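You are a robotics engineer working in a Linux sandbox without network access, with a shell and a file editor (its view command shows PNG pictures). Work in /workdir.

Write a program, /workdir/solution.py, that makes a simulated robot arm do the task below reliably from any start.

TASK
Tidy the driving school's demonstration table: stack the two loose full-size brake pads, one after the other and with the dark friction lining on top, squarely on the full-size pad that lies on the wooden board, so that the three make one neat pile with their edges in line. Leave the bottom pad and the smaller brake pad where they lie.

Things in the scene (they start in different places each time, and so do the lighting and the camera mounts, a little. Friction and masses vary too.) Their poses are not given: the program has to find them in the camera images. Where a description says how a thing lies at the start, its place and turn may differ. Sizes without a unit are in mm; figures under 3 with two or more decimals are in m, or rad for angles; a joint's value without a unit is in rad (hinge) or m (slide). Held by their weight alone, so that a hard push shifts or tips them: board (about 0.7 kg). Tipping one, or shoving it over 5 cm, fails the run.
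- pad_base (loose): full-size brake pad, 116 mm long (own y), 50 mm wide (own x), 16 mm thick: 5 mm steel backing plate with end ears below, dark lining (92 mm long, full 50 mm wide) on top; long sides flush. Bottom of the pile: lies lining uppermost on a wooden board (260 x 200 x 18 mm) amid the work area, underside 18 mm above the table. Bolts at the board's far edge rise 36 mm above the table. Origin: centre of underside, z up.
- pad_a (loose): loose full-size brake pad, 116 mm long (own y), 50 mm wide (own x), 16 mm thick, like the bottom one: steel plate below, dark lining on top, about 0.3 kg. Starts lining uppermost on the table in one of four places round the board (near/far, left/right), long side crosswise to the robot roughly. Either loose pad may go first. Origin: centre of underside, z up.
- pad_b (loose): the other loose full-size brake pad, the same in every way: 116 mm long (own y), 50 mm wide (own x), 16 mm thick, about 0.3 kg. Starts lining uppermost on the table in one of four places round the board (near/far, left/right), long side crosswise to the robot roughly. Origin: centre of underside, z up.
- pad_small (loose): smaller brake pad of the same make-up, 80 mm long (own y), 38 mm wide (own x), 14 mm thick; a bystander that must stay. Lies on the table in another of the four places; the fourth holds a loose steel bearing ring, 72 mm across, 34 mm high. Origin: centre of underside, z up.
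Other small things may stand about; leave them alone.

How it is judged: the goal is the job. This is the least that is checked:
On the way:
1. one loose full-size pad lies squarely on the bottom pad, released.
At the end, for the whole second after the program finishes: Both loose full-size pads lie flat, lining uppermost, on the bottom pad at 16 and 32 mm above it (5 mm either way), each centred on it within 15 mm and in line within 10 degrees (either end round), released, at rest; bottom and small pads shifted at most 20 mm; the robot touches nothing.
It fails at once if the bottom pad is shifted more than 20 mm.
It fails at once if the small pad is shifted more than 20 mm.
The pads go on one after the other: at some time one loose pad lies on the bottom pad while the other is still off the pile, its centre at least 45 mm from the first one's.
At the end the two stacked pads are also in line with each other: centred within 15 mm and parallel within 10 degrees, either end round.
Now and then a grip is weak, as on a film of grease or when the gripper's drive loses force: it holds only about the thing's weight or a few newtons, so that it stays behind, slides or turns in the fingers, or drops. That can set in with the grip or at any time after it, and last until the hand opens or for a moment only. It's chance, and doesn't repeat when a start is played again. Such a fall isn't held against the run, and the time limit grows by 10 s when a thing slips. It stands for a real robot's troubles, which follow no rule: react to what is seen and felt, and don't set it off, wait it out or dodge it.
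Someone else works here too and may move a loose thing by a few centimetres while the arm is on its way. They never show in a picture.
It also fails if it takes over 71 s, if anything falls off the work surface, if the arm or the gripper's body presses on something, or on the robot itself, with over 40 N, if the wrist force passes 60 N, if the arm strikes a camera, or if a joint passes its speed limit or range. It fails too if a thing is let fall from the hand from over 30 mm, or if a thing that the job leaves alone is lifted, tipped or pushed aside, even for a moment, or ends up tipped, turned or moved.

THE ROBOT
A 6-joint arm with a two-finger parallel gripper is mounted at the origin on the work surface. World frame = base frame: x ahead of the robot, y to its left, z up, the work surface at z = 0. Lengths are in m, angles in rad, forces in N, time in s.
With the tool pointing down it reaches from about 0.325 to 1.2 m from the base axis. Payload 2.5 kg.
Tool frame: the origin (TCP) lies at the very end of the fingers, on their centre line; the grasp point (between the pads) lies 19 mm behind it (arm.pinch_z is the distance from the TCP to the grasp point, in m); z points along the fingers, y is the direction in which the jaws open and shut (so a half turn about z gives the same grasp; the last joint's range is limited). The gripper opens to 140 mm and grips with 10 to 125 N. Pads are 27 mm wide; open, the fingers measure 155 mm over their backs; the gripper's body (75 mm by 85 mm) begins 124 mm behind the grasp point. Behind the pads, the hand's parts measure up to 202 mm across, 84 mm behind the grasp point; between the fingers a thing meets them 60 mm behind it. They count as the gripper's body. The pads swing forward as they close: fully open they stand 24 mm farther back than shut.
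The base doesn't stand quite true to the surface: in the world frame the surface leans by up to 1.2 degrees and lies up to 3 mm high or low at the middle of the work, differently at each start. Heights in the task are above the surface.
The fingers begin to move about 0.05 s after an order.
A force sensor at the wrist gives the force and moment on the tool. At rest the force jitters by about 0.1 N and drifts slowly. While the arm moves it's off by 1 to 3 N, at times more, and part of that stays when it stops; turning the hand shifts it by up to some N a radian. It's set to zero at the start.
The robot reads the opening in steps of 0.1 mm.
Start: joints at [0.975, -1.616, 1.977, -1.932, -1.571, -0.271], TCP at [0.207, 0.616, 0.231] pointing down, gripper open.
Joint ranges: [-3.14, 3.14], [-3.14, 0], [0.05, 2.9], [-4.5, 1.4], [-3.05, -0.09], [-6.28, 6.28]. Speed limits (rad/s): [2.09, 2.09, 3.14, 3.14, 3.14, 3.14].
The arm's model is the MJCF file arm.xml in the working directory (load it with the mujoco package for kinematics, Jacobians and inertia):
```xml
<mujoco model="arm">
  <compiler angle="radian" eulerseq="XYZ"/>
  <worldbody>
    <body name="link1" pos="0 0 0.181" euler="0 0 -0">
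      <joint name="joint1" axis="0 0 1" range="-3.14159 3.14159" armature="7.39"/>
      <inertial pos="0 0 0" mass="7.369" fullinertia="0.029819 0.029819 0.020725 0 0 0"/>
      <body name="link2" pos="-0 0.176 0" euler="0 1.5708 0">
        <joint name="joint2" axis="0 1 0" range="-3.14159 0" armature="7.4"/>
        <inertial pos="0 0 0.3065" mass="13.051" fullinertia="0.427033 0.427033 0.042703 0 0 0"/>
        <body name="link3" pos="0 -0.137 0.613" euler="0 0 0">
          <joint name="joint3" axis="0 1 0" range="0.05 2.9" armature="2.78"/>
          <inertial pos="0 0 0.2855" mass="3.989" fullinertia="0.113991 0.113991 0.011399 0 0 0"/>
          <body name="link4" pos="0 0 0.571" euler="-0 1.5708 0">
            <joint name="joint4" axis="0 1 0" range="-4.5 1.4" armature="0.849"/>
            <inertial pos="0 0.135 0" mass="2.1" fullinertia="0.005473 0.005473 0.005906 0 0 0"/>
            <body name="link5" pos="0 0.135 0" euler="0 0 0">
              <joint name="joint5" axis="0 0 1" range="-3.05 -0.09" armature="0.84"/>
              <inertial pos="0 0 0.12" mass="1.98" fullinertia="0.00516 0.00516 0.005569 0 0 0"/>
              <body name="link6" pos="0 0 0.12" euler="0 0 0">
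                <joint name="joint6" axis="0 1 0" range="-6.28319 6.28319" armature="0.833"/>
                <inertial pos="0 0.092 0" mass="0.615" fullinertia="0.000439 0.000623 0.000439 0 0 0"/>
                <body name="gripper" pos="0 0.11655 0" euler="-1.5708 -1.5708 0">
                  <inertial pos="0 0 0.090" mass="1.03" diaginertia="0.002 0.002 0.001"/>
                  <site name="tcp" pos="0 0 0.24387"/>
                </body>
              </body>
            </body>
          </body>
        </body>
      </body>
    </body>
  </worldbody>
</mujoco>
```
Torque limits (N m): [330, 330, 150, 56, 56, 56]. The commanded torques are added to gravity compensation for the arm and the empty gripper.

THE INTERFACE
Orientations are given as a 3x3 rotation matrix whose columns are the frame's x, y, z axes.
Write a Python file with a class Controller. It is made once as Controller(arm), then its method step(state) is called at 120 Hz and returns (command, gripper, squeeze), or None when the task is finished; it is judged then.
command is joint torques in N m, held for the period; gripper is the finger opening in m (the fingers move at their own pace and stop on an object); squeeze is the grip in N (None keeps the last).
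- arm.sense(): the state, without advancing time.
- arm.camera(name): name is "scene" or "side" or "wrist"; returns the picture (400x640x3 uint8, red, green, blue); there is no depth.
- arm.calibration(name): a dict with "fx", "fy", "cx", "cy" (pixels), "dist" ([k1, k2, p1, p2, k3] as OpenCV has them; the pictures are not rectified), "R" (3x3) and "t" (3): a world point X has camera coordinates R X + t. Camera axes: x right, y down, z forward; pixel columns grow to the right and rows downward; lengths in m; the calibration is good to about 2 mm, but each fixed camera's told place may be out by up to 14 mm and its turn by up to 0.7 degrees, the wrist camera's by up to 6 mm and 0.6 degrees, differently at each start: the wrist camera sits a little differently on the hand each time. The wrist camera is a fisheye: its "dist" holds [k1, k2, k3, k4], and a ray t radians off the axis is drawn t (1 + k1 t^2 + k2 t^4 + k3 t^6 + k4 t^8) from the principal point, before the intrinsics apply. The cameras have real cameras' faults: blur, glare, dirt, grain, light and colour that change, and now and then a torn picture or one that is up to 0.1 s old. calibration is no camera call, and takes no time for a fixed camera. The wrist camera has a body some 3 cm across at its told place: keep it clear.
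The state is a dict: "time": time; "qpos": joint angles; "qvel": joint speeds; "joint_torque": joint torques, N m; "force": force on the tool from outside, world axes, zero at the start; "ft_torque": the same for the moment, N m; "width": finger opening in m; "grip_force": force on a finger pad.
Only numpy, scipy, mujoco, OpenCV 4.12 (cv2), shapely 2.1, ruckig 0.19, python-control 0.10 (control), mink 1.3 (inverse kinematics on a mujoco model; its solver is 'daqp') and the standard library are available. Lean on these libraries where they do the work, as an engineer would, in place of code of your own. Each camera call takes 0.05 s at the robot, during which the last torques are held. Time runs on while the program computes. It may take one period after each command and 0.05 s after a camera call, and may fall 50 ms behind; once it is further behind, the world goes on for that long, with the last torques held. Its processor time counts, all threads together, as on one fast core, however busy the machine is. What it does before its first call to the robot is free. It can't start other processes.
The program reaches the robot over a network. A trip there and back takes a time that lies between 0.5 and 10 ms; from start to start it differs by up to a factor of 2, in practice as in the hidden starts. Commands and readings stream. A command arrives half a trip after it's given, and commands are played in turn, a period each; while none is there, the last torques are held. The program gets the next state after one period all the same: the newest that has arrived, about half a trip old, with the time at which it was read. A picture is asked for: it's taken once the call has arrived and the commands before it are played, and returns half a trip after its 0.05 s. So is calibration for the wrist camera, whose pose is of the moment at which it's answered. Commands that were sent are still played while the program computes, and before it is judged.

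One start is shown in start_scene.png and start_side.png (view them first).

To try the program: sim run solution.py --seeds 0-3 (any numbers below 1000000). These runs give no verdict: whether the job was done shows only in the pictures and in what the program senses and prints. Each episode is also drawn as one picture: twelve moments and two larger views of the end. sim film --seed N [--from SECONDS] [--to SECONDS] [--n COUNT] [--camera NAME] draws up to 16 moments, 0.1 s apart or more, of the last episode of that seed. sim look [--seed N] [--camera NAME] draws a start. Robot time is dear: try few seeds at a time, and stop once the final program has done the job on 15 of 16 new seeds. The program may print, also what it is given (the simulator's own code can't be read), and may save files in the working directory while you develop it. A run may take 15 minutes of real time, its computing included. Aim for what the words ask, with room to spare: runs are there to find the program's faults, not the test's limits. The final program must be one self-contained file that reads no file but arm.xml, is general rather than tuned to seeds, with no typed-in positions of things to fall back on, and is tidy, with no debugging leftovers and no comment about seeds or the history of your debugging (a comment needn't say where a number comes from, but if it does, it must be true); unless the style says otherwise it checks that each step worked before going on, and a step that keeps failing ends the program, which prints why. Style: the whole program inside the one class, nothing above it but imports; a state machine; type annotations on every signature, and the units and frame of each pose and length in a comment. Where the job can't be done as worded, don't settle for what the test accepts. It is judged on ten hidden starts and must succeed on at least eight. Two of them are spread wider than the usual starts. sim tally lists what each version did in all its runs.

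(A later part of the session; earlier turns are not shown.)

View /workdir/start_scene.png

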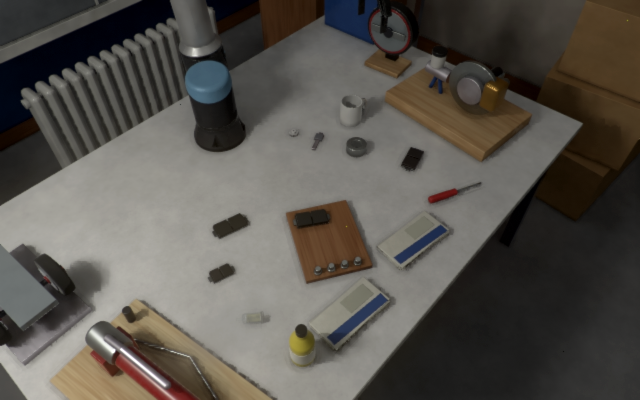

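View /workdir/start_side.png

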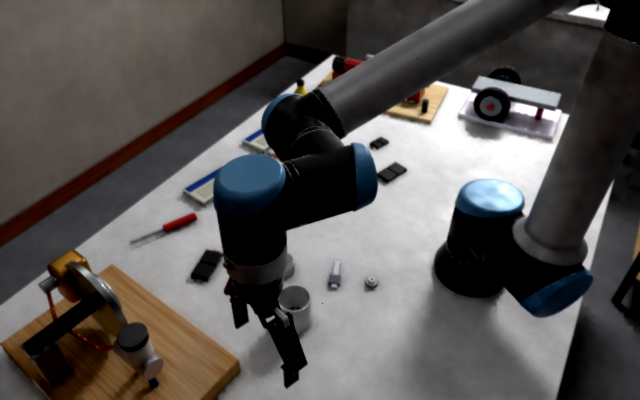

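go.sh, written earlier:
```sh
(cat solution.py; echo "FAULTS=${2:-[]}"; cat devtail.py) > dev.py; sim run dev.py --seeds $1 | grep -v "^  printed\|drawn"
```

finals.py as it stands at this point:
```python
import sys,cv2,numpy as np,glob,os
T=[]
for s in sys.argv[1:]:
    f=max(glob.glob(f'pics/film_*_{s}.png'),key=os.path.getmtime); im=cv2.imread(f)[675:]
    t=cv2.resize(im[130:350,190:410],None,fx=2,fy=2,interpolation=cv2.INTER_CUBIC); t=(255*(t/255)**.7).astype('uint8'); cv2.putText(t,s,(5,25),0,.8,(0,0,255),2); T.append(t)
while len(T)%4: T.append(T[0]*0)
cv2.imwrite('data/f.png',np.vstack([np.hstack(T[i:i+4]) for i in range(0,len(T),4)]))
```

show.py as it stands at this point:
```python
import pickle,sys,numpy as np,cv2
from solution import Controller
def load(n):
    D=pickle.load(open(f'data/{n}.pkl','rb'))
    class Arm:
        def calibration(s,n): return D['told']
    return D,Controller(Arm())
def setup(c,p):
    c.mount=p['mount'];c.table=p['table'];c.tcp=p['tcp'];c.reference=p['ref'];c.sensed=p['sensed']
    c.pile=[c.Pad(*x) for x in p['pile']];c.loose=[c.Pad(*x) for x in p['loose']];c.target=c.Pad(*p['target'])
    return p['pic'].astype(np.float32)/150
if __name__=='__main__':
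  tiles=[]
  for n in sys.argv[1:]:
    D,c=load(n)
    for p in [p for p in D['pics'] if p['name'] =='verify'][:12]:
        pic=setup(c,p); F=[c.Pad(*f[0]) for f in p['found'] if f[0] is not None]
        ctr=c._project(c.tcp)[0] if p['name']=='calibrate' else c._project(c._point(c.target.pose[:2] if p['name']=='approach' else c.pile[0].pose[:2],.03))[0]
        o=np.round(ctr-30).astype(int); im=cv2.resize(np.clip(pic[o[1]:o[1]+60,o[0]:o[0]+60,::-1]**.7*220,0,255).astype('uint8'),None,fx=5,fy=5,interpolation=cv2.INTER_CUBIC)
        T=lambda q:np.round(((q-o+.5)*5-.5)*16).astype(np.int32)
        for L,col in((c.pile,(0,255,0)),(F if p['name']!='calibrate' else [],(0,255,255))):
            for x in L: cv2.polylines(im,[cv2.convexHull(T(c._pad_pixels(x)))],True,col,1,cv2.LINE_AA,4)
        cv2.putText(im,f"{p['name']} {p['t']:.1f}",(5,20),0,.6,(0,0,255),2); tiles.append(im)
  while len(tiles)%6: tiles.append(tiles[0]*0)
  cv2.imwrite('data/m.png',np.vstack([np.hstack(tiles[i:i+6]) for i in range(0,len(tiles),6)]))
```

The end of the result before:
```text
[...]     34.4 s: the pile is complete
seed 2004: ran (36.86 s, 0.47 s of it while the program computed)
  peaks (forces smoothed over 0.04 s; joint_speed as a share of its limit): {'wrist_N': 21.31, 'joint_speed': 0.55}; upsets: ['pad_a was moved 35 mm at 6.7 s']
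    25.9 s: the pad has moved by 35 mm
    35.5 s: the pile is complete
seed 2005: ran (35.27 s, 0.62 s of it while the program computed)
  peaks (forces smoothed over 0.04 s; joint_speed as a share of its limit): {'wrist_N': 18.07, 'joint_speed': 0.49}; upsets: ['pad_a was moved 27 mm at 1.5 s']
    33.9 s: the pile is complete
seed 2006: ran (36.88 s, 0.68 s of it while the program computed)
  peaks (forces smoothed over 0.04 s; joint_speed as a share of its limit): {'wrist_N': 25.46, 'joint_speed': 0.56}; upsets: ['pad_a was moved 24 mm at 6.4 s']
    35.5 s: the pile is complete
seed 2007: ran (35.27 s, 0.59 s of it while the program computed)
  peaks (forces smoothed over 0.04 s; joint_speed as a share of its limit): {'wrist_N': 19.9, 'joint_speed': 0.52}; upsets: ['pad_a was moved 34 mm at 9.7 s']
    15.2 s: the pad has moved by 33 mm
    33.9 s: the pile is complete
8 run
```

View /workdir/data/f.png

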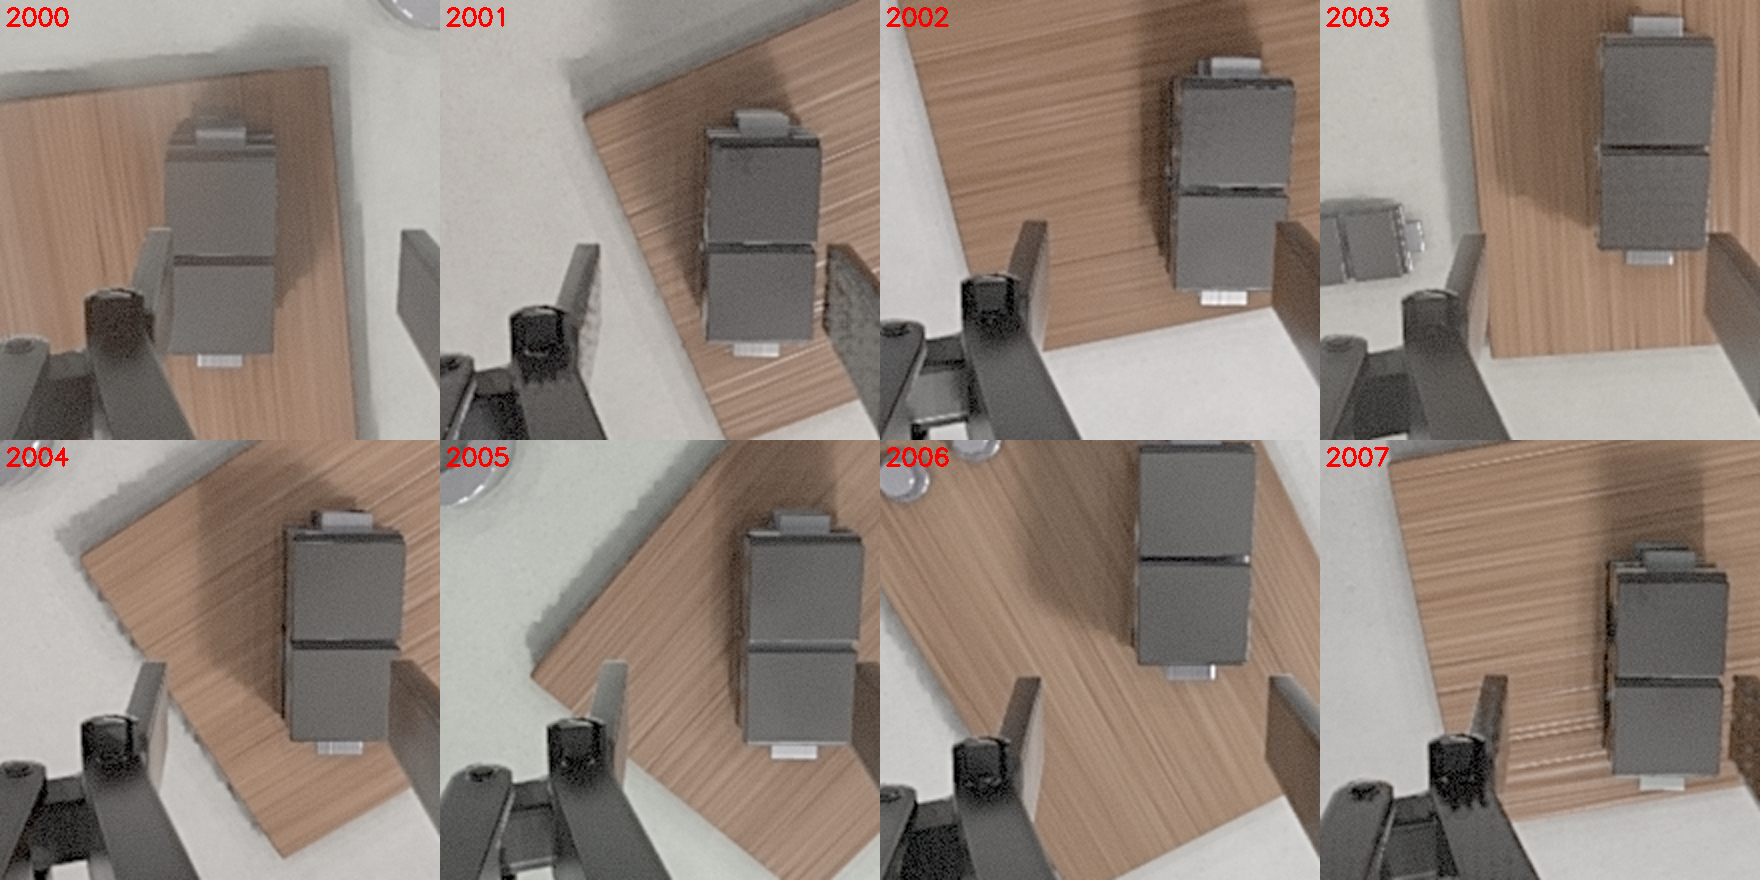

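```bash
cd /workdir; sim run solution.py --seeds 2008-2015 | grep -v "^  printed\|drawn"; python finals.py $(seq 2008 2015); python - <<'E'
import cv2,glob,os,numpy as np
T=[]
for s in range(2000,2016):
    im=cv2.imread(max(glob.glob(f'pics/film_*_{s}.png'),key=os.path.getmtime))
    t=cv2.resize(im[675+120:675+380,600+150:600+450],None,fx=1.55,fy=1.55,interpolation=cv2.INTER_CUBIC); cv2.putText(t,str(s),(5,25),0,.8,(0,0,255),2); T.append(t)
cv2.imwrite('data/m.png',np.vstack([np.hstack(T[i:i+4]) for i in range(0,16,4)]))
E
```

View /workdir/data/f.png

View /workdir/data/m.png

```text
seed 2008: ran (36.57 s, 0.58 s of it while the program computed)
  peaks (forces smoothed over 0.04 s; joint_speed as a share of its limit): {'wrist_N': 18.38, 'joint_speed': 0.45}
    35.2 s: the pile is complete
seed 2009: ran (42.61 s, 2.05 s of it while the program computed)
  peaks (forces smoothed over 0.04 s; joint_speed as a share of its limit): {'wrist_N': 23.97, 'joint_speed': 0.72}; upsets: ['pad_a was moved 31 mm at 6.5 s']
    15.1 s: the pad has moved by 30 mm
    24.5 s: the pad lies 11 mm and 15 deg off
    26.6 s: the fingers came down on something
    27.7 s: the pad is not where it was expected
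    29.6 s: not all three full-size pads are to be seen
    30.5 s: not all three full-size pads are to be seen
    41.2 s: giving up: too many setbacks in a row, the last: the pad lies 28 mm and 35 deg off
seed 2010: ran (37.64 s, 1.09 s of it while the program computed)
  peaks (forces smoothed over 0.04 s; joint_speed as a share of its limit): {'wrist_N': 19.29, 'joint_speed': 0.57}
    23.4 s: the pad is not on the pile
    36.3 s: the pile is complete
seed 2011: ran (35.1 s, 0.67 s of it while the program computed)
  peaks (forces smoothed over 0.04 s; joint_speed as a share of its limit): {'wrist_N': 21.26, 'joint_speed': 0.56}; upsets: ['pad_a was moved 30 mm at 10.4 s']
    33.7 s: the pile is complete
seed 2012: ran (34.77 s, 0.63 s of it while the program computed)
  peaks (forces smoothed over 0.04 s; joint_speed as a share of its limit): {'wrist_N': 18.2, 'joint_speed': 0.59}
    33.4 s: the pile is complete
seed 2013: ran (36.02 s, 0.58 s of it while the program computed)
  peaks (forces smoothed over 0.04 s; joint_speed as a share of its limit): {'wrist_N': 19.72, 'joint_speed': 0.53}; upsets: ['pad_a was moved 24 mm at 10.0 s']
    34.6 s: the pile is complete
seed 2014: ran (35.78 s, 0.51 s of it while the program computed)
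  peaks (forces smoothed over 0.04 s; joint_speed as a share of its limit): {'wrist_N': 24.75, 'joint_speed': 0.57}; upsets: ['pad_a was moved 28 mm at 5.9 s']
    34.4 s: the pile is complete
seed 2015: ran (35.63 s, 0.75 s of it while the program computed)
  peaks (forces smoothed over 0.04 s; joint_speed as a share of its limit): {'wrist_N': 17.65, 'joint_speed': 0.73}; upsets: ['pad_a was moved 31 mm at 9.3 s']
    15.4 s: the pad has moved by 30 mm
    34.3 s: the pile is complete
8 run
```

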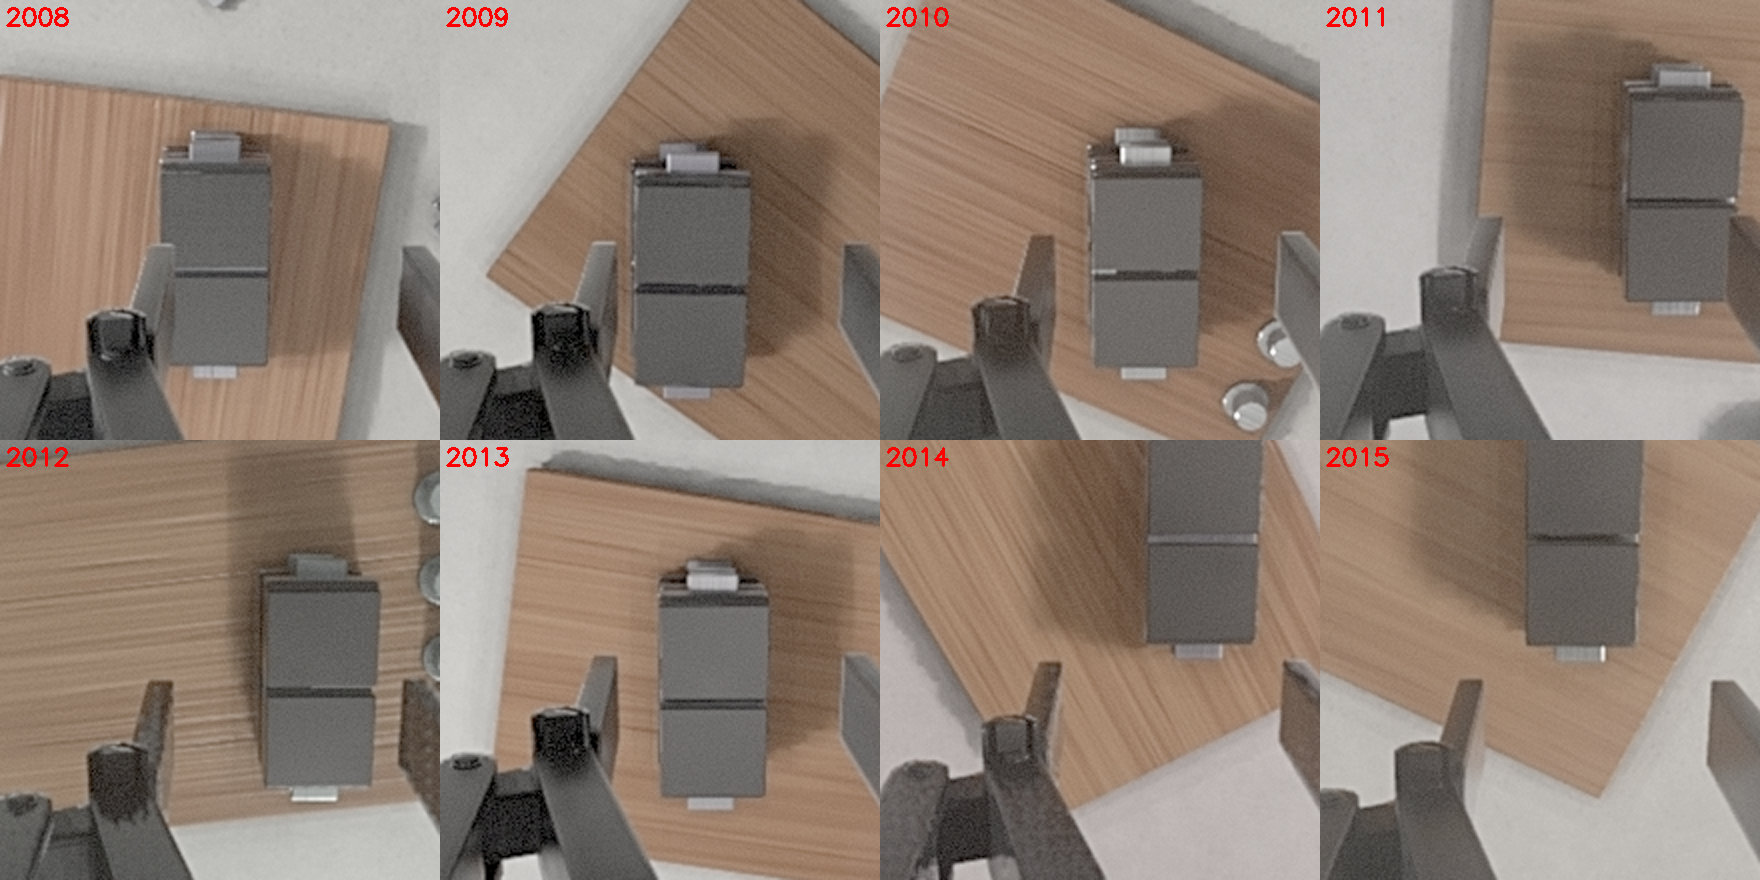

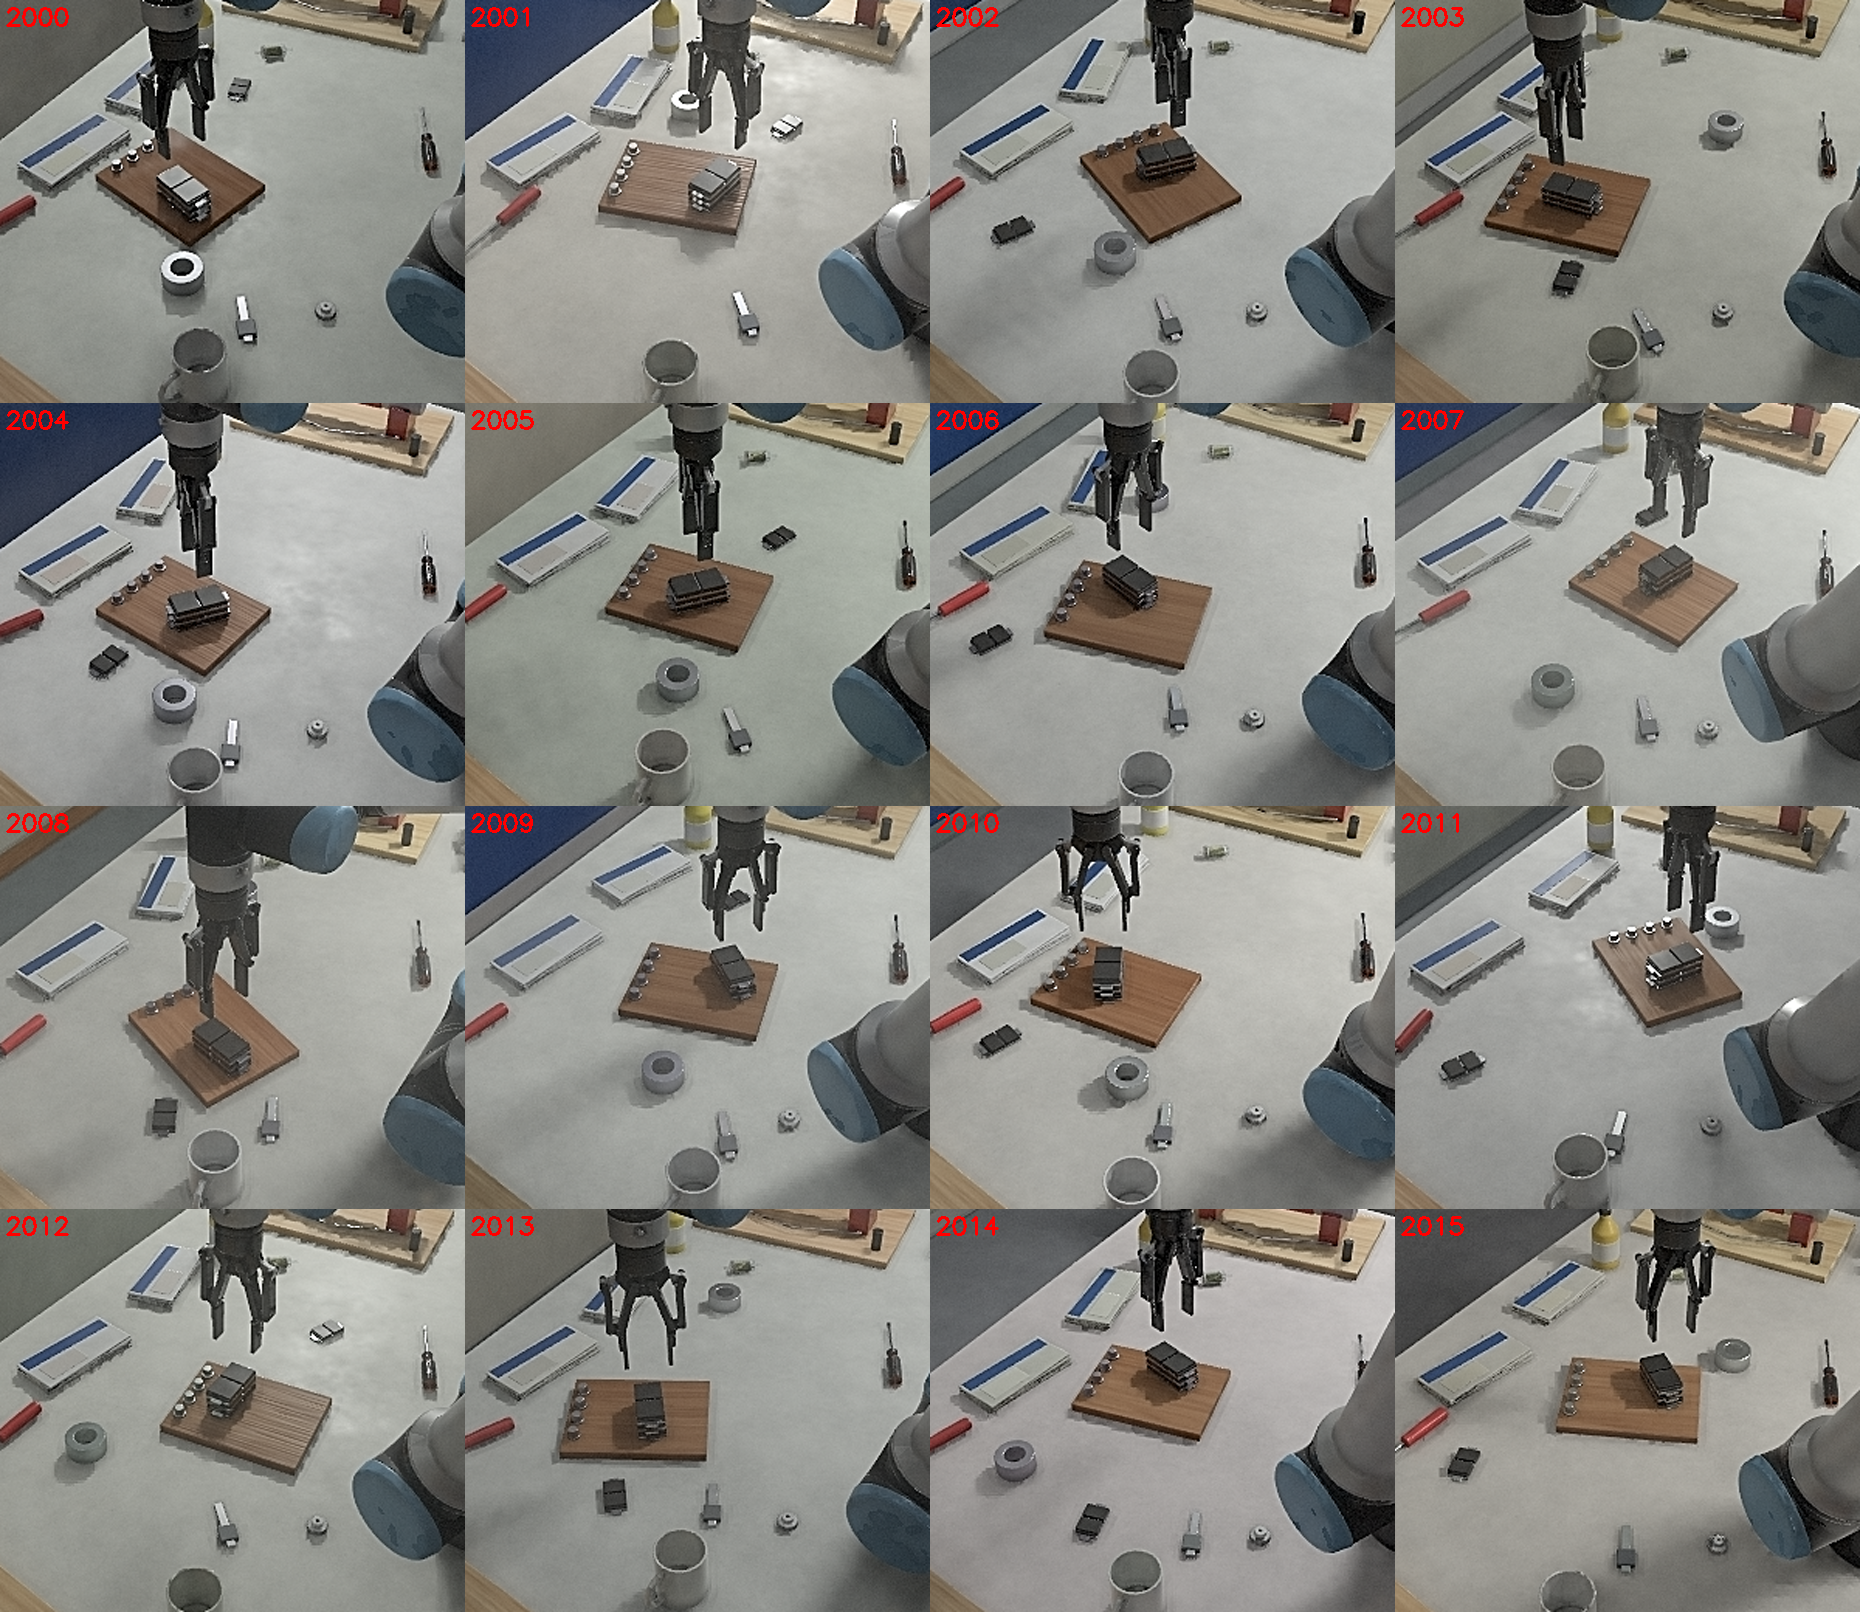

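```bash
cd /workdir; sim film --seed 2009 --from 24.3 --to 41 --n 4 --camera scene; sim film --seed 2009 --from 23.5 --to 28 --n 6 --camera wrist; sim look --seed 2009 --camera scene; sim look --seed 2010 --camera scene; sim tally; python - <<'E'
import cv2,glob,os,numpy as np
L=sorted(glob.glob('pics/look_*'),key=os.path.getmtime)[-2:]; P=sorted(glob.glob('pics/part_*_2009.png'),key=os.path.getmtime)
top=np.hstack([cv2.resize(cv2.imread(f)[130:280,240:440],(600,450),interpolation=cv2.INTER_CUBIC) for f in L])
cv2.imwrite('data/m.png',np.vstack([top]+[cv2.resize(i,(1200,i.shape[0]*1200//i.shape[1])) for i in map(cv2.imread,P)]))
E
```

View /workdir/data/m.png

```text
picture: /workdir/pics/part_2_2009.png
picture: /workdir/pics/part_3_2009.png
picture: /workdir/pics/look_139.png
picture: /workdir/pics/look_140.png
version 1, probe0.py: 1 runs, on seeds 1; peak wrist force 0 N, highest fall 0 mm, largest shift of a thing to be left alone 0 mm
version 2, probe1.py: 3 runs, on seeds 1,3,5; peak wrist force 3 N, highest fall 0 mm, largest shift of a thing to be left alone 0 mm
version 3, dev.py: 2 runs, on seeds 5,16; peak wrist force 61 N, highest fall 0 mm, largest shift of a thing to be left alone 13 mm
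version 4, dev.py: 4 runs, on seeds 5,16,51,68; peak wrist force 27 N, highest fall 0 mm, largest shift of a thing to be left alone 0 mm
version 5, dev.py: 1 runs, on seeds 51; peak wrist force 21 N, highest fall 0 mm, largest shift of a thing to be left alone 0 mm
version 6, dev.py: 1 runs, on seeds 0; peak wrist force 23 N, highest fall 6 mm, largest shift of a thing to be left alone 19 mm
version 7, dev.py: 1 runs, on seeds 2; peak wrist force 19 N, highest fall 3 mm, largest shift of a thing to be left alone 0 mm
version 8, dev.py: 6 runs, on seeds 100-105; peak wrist force 29 N, highest fall 0 mm, largest shift of a thing to be left alone 0 mm
version 9, solution.py as it stands: 16 runs, on seeds 2000-2015; peak wrist force 26 N, highest fall 0 mm, largest shift of a thing to be left alone 0 mm
```

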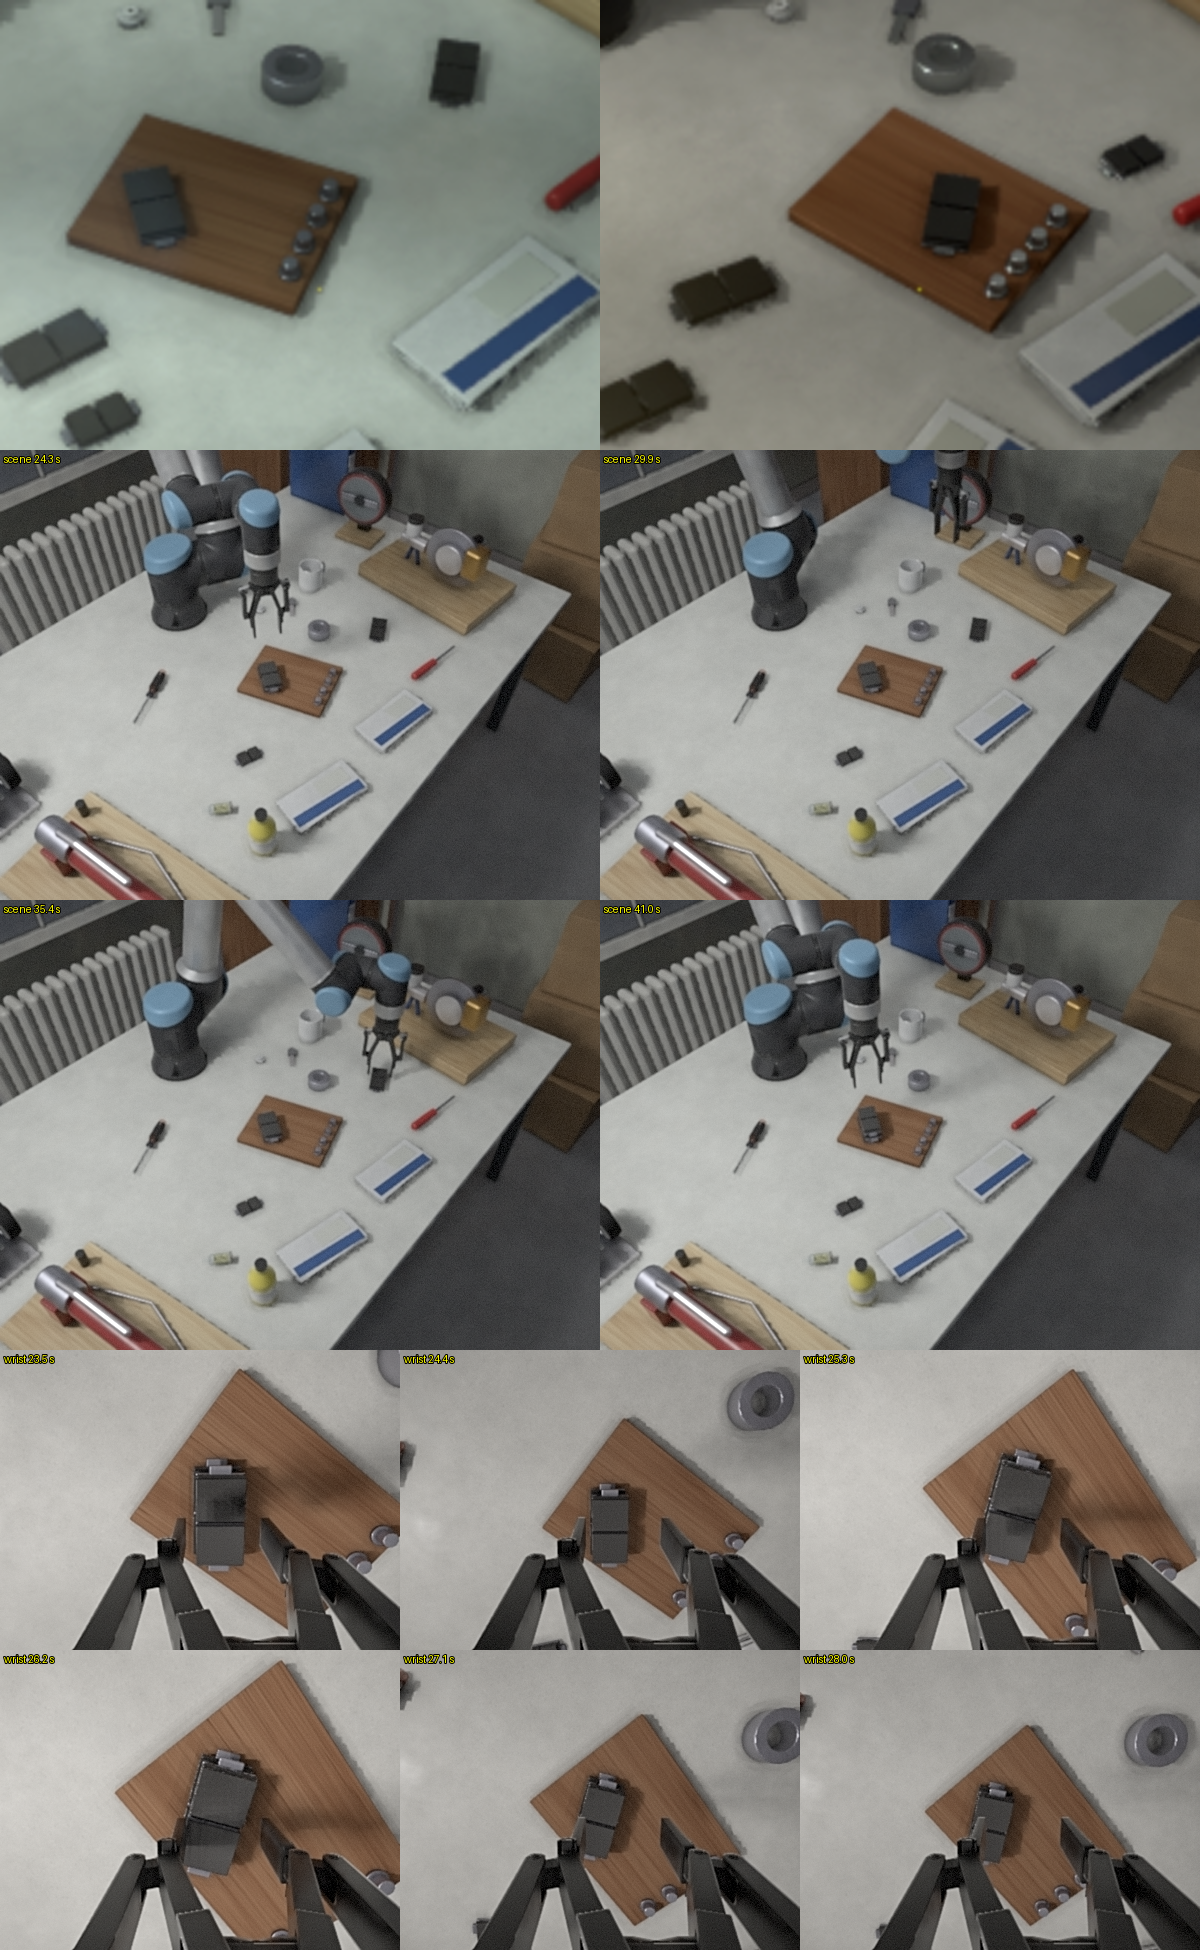

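```bash
cd /workdir; rm -rf data looks __pycache__ probe0.py probe1.py t.py dims.py ed.py fuzz.py go.sh dev.py devtail.py offline.py replay.py show.py finals.py; ls; grep -n "seed\|self.last\|pickle" solution.py; sim tally | tail -1
```

```text
arm.xml
pics
solution.py
start_scene.png
start_side.png
version 9, solution.py as it stands: 16 runs, on seeds 2000-2015; peak wrist force 26 N, highest fall 0 mm, largest shift of a thing to be left alone 0 mm
```

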